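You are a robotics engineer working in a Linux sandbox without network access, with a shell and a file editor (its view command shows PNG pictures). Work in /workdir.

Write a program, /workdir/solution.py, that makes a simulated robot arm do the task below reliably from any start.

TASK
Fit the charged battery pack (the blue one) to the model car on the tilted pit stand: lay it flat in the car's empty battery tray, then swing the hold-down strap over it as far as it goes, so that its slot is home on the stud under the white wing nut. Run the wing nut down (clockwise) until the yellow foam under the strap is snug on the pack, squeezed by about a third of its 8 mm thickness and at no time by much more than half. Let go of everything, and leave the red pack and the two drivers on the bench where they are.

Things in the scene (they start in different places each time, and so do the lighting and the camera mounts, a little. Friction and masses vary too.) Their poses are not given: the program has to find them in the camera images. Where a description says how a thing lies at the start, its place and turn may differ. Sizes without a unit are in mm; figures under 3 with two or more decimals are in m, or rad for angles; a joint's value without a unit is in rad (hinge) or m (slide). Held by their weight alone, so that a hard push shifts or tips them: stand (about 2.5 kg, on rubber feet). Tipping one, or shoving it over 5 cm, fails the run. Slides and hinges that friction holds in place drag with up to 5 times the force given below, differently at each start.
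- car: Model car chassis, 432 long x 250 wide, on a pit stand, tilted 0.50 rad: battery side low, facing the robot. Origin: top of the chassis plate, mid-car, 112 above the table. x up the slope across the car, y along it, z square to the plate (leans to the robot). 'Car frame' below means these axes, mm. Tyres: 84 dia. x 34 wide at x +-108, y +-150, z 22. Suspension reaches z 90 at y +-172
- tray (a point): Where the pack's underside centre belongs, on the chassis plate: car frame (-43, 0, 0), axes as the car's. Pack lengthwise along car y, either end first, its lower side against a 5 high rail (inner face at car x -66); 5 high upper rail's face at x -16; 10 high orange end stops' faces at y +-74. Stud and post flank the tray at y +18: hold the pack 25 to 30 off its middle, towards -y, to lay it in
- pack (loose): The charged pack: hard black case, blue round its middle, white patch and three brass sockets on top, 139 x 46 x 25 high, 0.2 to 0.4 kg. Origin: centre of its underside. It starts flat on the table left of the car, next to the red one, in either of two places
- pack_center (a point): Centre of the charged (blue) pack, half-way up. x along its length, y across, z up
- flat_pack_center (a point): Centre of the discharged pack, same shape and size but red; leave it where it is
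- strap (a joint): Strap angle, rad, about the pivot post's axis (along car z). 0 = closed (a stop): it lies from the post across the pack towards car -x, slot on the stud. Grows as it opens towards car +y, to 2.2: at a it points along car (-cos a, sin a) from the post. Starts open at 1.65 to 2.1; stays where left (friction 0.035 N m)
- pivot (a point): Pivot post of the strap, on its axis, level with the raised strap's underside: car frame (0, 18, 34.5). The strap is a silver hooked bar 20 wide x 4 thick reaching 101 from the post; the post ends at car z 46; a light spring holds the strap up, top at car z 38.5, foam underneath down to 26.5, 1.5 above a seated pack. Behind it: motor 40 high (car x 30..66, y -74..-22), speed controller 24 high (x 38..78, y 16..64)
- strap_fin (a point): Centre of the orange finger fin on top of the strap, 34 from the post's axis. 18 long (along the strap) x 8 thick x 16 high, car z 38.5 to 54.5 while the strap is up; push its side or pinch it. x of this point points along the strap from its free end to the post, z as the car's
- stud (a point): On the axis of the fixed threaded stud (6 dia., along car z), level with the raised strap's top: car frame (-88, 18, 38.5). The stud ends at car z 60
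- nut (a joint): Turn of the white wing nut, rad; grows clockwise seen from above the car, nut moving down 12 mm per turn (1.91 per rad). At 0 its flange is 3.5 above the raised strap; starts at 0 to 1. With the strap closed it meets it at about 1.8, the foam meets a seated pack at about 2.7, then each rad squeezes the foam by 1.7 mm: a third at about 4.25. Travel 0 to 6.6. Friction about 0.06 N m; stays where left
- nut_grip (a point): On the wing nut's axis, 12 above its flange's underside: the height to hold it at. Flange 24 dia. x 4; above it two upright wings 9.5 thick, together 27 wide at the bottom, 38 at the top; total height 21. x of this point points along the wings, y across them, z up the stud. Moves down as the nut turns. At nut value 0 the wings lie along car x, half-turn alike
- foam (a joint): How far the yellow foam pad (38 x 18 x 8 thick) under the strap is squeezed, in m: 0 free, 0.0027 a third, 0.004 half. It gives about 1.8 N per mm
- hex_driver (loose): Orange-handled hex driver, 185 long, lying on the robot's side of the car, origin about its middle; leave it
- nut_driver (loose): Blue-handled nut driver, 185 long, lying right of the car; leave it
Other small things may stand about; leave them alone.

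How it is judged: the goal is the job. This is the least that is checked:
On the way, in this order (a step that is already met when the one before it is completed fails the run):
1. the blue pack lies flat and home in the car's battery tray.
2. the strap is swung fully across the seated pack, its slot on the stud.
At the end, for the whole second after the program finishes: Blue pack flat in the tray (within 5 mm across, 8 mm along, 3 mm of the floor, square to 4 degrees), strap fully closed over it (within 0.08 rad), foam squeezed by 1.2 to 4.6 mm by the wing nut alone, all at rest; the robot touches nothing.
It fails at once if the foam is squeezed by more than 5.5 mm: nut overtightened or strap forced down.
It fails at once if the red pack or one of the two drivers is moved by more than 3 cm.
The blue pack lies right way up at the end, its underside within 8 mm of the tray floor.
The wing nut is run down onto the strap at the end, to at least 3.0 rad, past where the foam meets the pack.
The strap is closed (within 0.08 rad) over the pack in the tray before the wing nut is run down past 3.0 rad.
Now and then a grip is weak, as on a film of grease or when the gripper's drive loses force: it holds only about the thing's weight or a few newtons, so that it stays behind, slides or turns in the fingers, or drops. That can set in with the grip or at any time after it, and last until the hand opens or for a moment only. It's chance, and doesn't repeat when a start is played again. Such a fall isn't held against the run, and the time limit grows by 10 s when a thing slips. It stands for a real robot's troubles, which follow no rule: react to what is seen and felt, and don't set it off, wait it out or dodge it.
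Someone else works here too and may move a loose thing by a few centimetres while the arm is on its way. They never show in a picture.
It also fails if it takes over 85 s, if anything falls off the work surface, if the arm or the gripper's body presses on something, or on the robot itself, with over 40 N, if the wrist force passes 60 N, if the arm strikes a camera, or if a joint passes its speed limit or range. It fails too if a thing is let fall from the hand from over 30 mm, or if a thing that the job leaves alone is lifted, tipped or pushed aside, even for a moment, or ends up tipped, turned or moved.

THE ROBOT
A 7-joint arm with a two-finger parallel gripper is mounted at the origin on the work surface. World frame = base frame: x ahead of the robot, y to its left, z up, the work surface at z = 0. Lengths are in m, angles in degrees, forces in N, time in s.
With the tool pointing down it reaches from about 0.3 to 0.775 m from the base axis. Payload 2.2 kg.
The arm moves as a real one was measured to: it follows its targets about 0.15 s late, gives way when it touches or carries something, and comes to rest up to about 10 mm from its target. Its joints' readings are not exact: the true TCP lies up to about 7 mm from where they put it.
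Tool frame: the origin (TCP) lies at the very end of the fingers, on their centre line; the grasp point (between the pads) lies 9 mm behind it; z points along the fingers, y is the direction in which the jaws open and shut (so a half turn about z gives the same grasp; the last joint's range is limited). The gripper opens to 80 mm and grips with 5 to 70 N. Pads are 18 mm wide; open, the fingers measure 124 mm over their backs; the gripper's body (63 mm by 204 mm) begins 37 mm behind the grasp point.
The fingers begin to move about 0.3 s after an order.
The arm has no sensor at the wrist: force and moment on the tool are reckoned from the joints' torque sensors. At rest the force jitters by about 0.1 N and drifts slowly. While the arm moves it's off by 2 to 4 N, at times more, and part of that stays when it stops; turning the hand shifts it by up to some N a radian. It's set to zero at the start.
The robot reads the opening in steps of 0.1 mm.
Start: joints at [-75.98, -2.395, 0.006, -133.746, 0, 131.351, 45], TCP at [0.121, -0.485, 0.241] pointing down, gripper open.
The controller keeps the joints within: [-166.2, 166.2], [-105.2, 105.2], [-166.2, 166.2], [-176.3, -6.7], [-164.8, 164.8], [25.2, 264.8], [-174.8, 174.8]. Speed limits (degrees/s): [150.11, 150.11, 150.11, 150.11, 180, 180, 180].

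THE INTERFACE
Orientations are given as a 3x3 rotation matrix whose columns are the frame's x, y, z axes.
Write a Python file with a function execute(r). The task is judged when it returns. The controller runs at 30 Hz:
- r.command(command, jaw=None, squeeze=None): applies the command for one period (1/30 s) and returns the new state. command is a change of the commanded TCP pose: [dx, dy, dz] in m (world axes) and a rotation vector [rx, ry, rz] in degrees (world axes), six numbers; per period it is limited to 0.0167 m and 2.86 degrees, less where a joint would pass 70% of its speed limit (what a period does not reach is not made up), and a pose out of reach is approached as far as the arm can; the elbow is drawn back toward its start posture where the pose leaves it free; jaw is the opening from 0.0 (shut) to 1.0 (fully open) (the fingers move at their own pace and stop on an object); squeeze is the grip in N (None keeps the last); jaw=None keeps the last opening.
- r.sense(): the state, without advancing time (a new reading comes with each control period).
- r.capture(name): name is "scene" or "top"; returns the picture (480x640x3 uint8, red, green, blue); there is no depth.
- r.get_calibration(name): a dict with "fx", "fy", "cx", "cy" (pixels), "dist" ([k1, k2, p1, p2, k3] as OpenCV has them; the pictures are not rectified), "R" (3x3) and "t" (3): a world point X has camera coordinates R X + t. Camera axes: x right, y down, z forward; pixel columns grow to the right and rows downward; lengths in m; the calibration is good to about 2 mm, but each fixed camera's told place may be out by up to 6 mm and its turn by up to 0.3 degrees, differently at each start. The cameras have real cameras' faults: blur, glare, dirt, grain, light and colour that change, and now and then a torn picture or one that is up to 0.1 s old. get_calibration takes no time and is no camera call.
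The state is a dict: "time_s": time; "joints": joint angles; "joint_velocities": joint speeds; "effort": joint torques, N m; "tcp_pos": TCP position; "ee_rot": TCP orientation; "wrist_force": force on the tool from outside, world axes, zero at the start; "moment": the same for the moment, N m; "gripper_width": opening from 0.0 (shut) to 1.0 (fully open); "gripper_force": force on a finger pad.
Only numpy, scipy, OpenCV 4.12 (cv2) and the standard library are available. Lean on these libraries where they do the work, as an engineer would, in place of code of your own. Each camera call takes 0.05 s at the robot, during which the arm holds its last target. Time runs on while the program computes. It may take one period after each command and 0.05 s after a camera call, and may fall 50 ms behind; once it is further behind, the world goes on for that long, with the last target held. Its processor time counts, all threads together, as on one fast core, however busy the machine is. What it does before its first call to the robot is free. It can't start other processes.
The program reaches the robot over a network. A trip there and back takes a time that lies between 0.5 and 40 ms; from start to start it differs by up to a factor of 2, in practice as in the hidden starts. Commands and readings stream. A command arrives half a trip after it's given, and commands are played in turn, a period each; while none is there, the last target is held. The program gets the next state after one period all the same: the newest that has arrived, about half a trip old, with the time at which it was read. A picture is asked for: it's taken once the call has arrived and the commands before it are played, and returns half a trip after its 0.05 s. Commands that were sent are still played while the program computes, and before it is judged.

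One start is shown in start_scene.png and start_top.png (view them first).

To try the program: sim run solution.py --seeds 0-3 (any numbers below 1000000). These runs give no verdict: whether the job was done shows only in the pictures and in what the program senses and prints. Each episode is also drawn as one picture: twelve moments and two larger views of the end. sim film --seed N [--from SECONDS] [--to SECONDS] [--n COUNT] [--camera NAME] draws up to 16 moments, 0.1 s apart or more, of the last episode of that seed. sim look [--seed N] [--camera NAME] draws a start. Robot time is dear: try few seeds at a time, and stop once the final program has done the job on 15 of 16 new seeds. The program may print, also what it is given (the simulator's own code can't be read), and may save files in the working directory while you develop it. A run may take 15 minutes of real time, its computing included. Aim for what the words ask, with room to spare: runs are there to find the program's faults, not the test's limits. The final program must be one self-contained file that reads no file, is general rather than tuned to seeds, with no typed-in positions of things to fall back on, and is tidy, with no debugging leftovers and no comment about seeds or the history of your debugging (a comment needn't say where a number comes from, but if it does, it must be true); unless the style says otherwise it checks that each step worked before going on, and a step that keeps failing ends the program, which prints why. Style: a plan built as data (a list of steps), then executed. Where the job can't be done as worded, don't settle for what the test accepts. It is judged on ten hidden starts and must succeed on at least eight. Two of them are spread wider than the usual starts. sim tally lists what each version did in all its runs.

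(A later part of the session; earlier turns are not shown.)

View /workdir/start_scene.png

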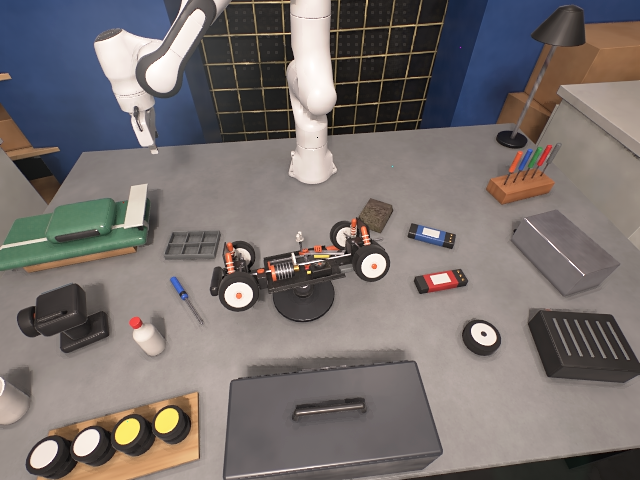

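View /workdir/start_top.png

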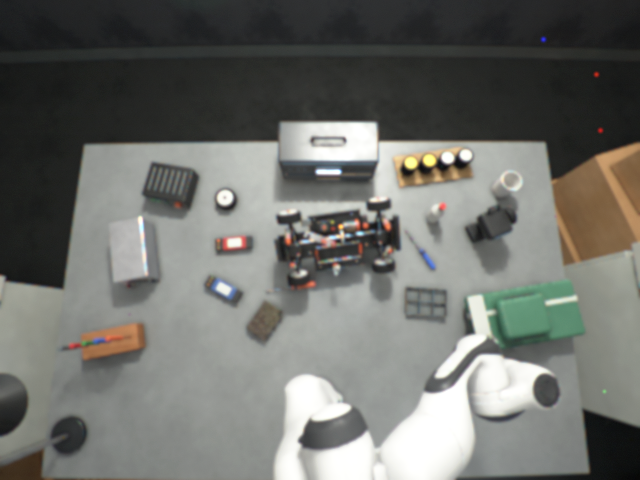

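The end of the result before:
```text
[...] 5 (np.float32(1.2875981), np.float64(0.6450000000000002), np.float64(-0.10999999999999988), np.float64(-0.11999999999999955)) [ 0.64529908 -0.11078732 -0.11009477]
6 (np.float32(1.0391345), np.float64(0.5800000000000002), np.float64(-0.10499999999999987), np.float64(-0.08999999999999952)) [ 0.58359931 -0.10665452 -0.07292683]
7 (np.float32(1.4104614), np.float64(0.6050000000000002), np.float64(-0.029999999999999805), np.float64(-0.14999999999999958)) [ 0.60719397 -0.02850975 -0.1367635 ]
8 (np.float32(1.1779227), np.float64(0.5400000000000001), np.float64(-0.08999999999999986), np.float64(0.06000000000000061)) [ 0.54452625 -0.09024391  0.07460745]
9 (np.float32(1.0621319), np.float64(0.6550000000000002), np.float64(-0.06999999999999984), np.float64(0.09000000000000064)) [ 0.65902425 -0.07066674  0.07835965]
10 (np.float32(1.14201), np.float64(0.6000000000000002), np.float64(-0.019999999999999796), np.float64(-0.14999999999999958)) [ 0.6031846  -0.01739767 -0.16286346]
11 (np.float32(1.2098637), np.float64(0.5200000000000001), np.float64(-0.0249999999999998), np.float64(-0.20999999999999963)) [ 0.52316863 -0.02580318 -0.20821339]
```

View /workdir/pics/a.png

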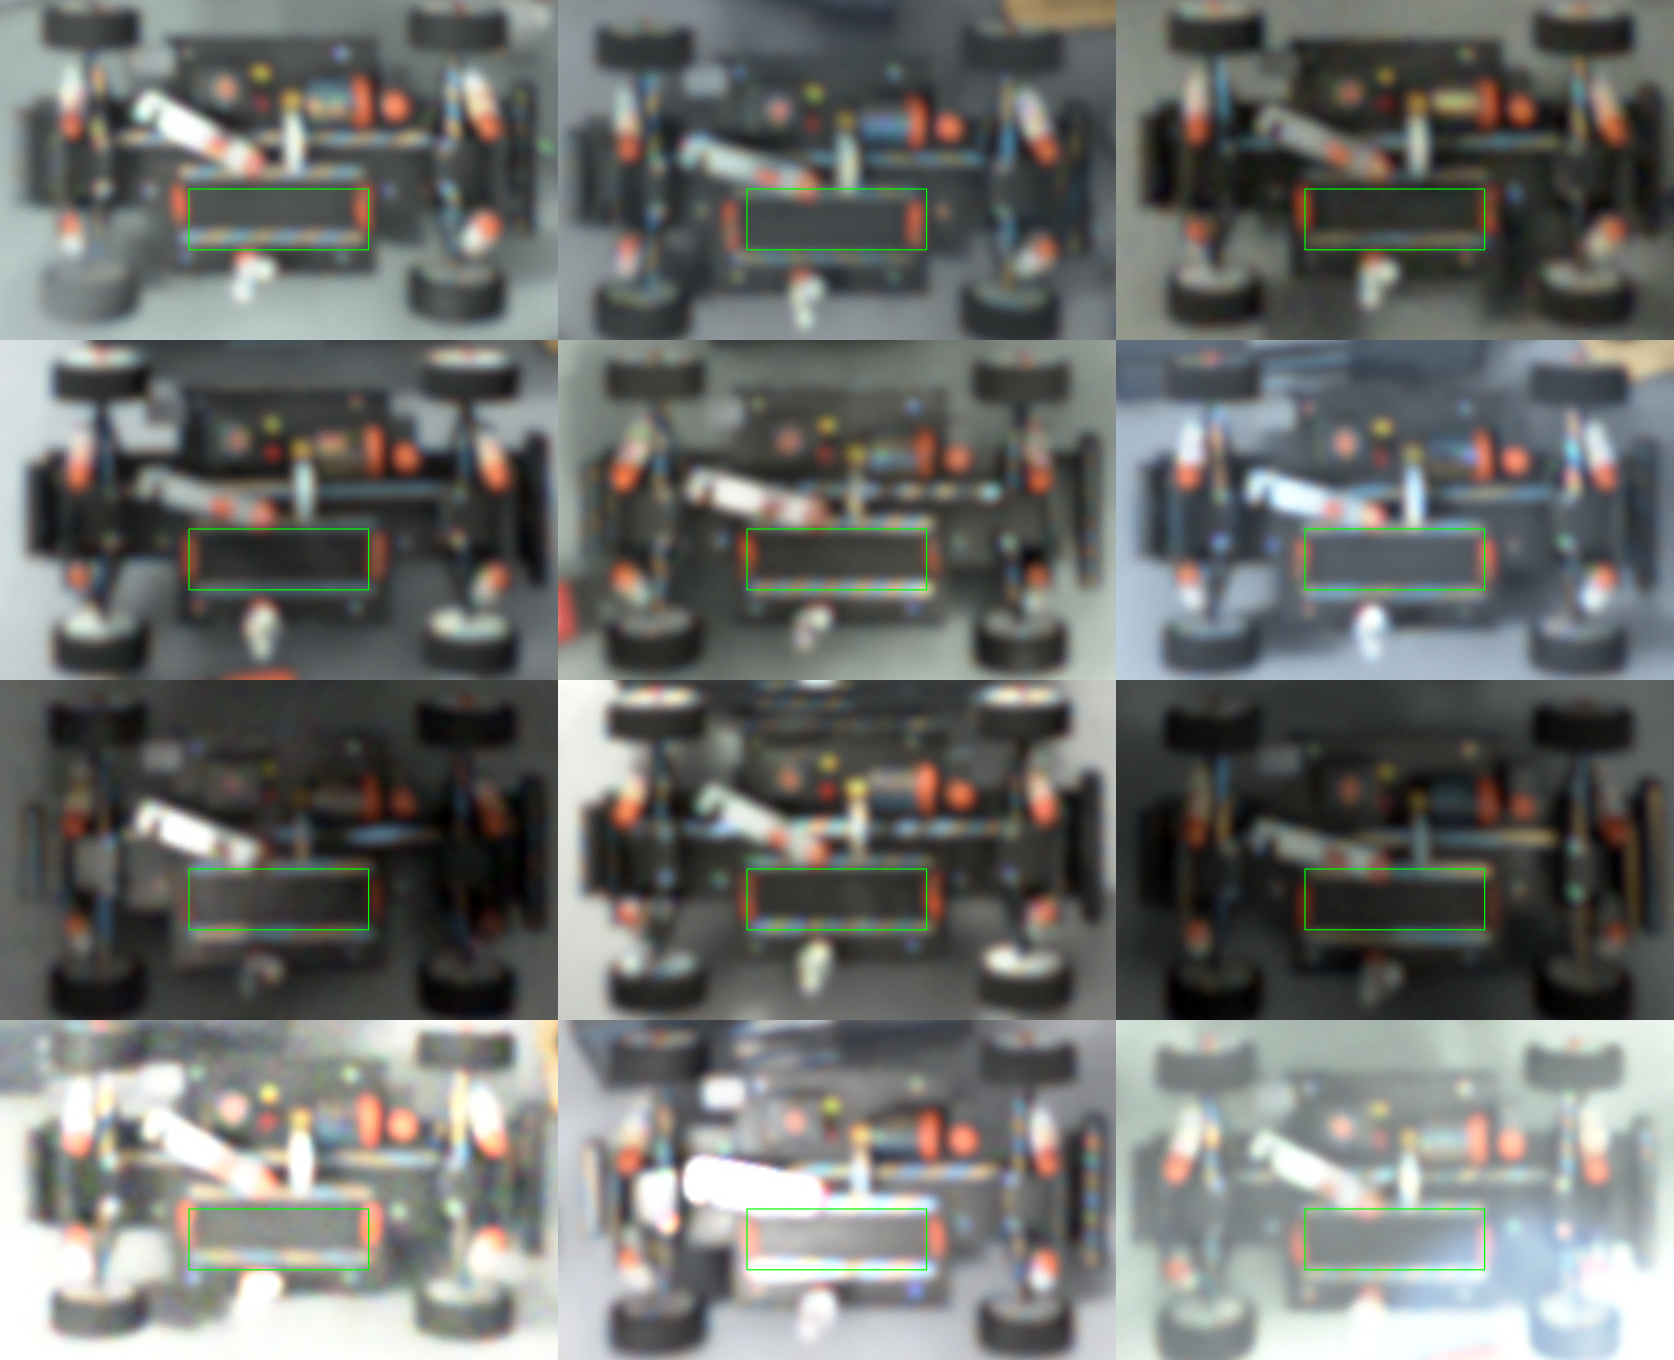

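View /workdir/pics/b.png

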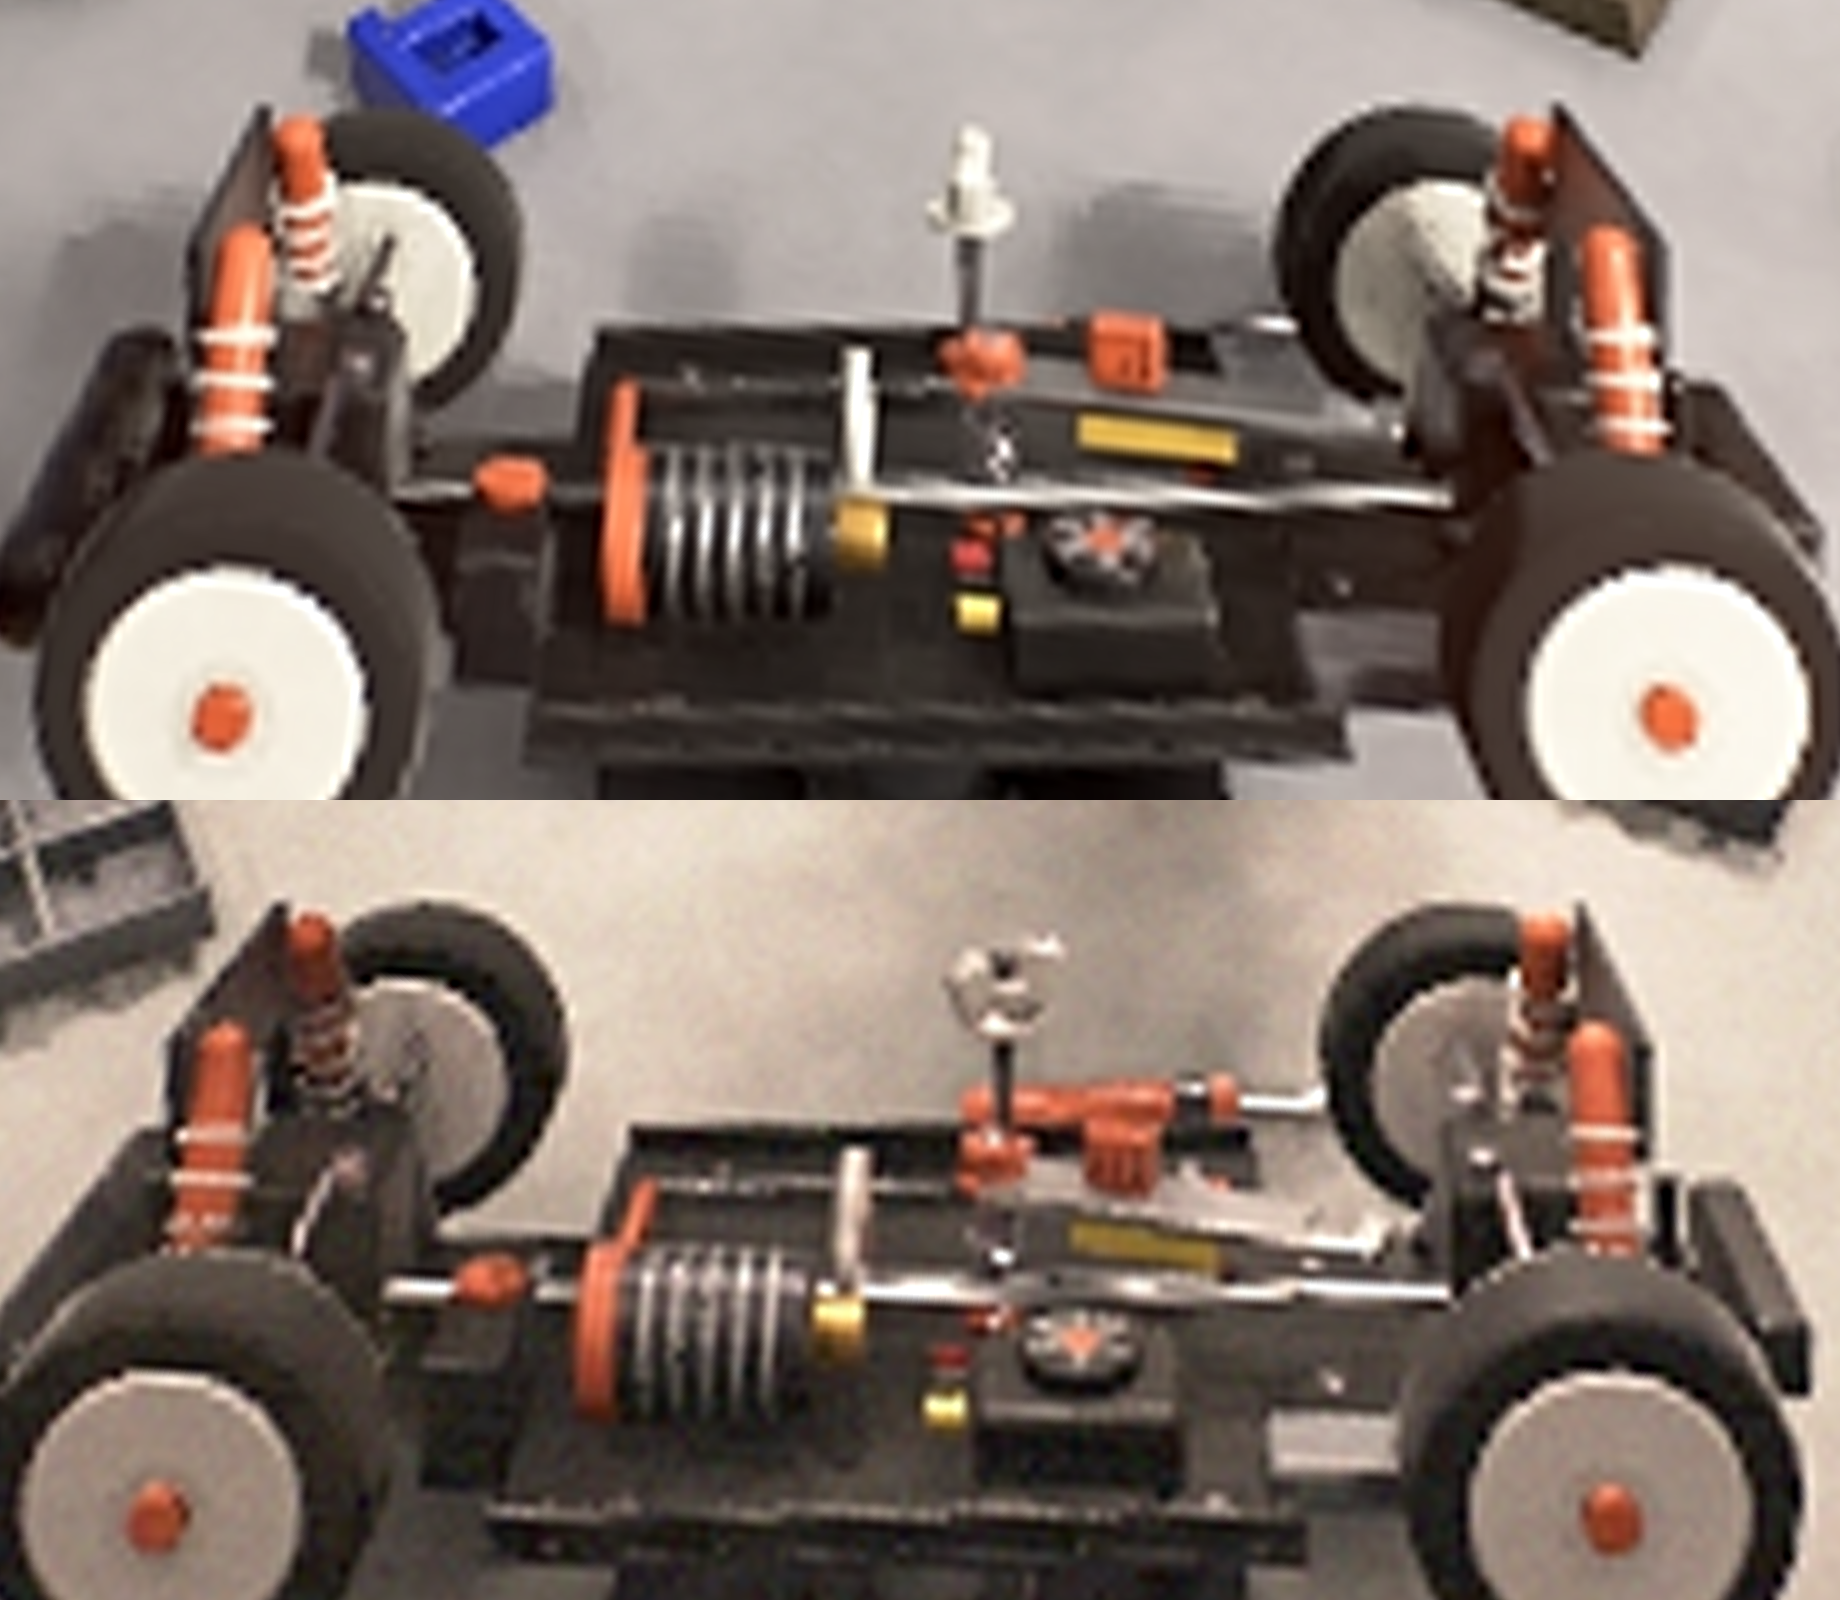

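```bash
cd /workdir; cat > v2.py <<'E'
from util import *
P=pickle.load(open('data/P.pkl','rb'))
T=[];W=[]
for s in range(12):
    d=load(s); row=[]
    def rect(n,X): return cv2.remap(np.median(d['img'][n],0).astype(np.float32),proj(d['cal'][n],X).astype(np.float32),None,cv2.INTER_CUBIC)
    y,x=np.meshgrid(np.arange(.55,.05,-.001),np.arange(.8,.25,-.001)); X=np.stack([x,y,x*0+.025],-1)
    t=rect('top',X); t2=t/np.median(t,(0,1)); b=cv2.GaussianBlur(t2[...,2]-t2[...,0],(0,0),14); i=np.unravel_index(b.argmax(),b.shape); c=X[i]
    g=t2[...,0]; m=((g<.6)&(np.linalg.norm(X-c,axis=-1)<.05)); Q=X[m][:,:2]; u=np.linalg.svd(Q-Q.mean(0),full_matrices=False)[2][0]
    for cx in(-108,108):
      for cy in(-150,150):
        a=np.linspace(0,6.28,20); pts=c2w(P[s],np.vstack([np.c_[a*0+cx+k,cy+42*np.cos(a),22+42*np.sin(a)] for k in(-17,17)]))
        cv2.polylines(t,[cv2.convexHull(np.c_[(.55-pts[:,1])*1e3,(.8-pts[:,0])*1e3].astype(np.int32))],True,(0,255,0))
    W.append(cv2.resize(t,None,fx=.6,fy=.6))
    a,bb=np.meshgrid(np.arange(-.1,.1,.0005),np.arange(-.05,.05,.0005))
    X=c+a[...,None]*np.r_[u,0]+bb[...,None]*np.array([u[1],-u[0],0])
    T.append(np.hstack([rect('top',X),rect('scene',X)])); print(s,c,np.degrees(np.arctan2(u[1],u[0]))%180)
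save('pics/a.png',np.vstack([np.hstack(T[i:i+2]) for i in range(0,12,2)]))
save('pics/b.png',np.vstack([np.hstack(W[i:i+6]) for i in (0,6)]))
E
python3 v2.py
```

View /workdir/pics/a.png

View /workdir/pics/b.png

```text
0 [0.35  0.285 0.025] 31.83847977672653
1 [0.517 0.368 0.025] 29.206689921905735
2 [0.465 0.27  0.025] 154.3053883732776
3 [0.518 0.352 0.025] 156.62953077733158
4 [0.362 0.237 0.025] 135.74979584403673
5 [0.511 0.164 0.025] 14.826921863128092
6 [0.501 0.377 0.025] 7.846978241130557
7 [0.577 0.348 0.025] 75.05850067476193
8 [0.458 0.283 0.025] 137.5795591818515
9 [0.502 0.213 0.025] 4.317469819862566
10 [0.625 0.281 0.025] 14.674102571290604
/workdir/v2.py:9: RuntimeWarning: Mean of empty slice.
  g=t2[...,0]; m=((g<.6)&(np.linalg.norm(X-c,axis=-1)<.05)); Q=X[m][:,:2]; u=np.linalg.svd(Q-Q.mean(0),full_matrices=False)[2][0]
numpy/_core/_methods.py:136: RuntimeWarning: invalid value encountered in divide
  ret = um.true_divide(
Traceback (most recent call last):
  File "/workdir/v2.py", line 9, in <module>
    g=t2[...,0]; m=((g<.6)&(np.linalg.norm(X-c,axis=-1)<.05)); Q=X[m][:,:2]; u=np.linalg.svd(Q-Q.mean(0),full_matrices=False)[2][0]
                                                                               ~~~~~~~~~~~~~~~~~~~~~~~~~~~~~~~~~~~~~~~~~~~~~~~~~^^^
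IndexError: index 0 is out of bounds for axis 0 with size 0
```

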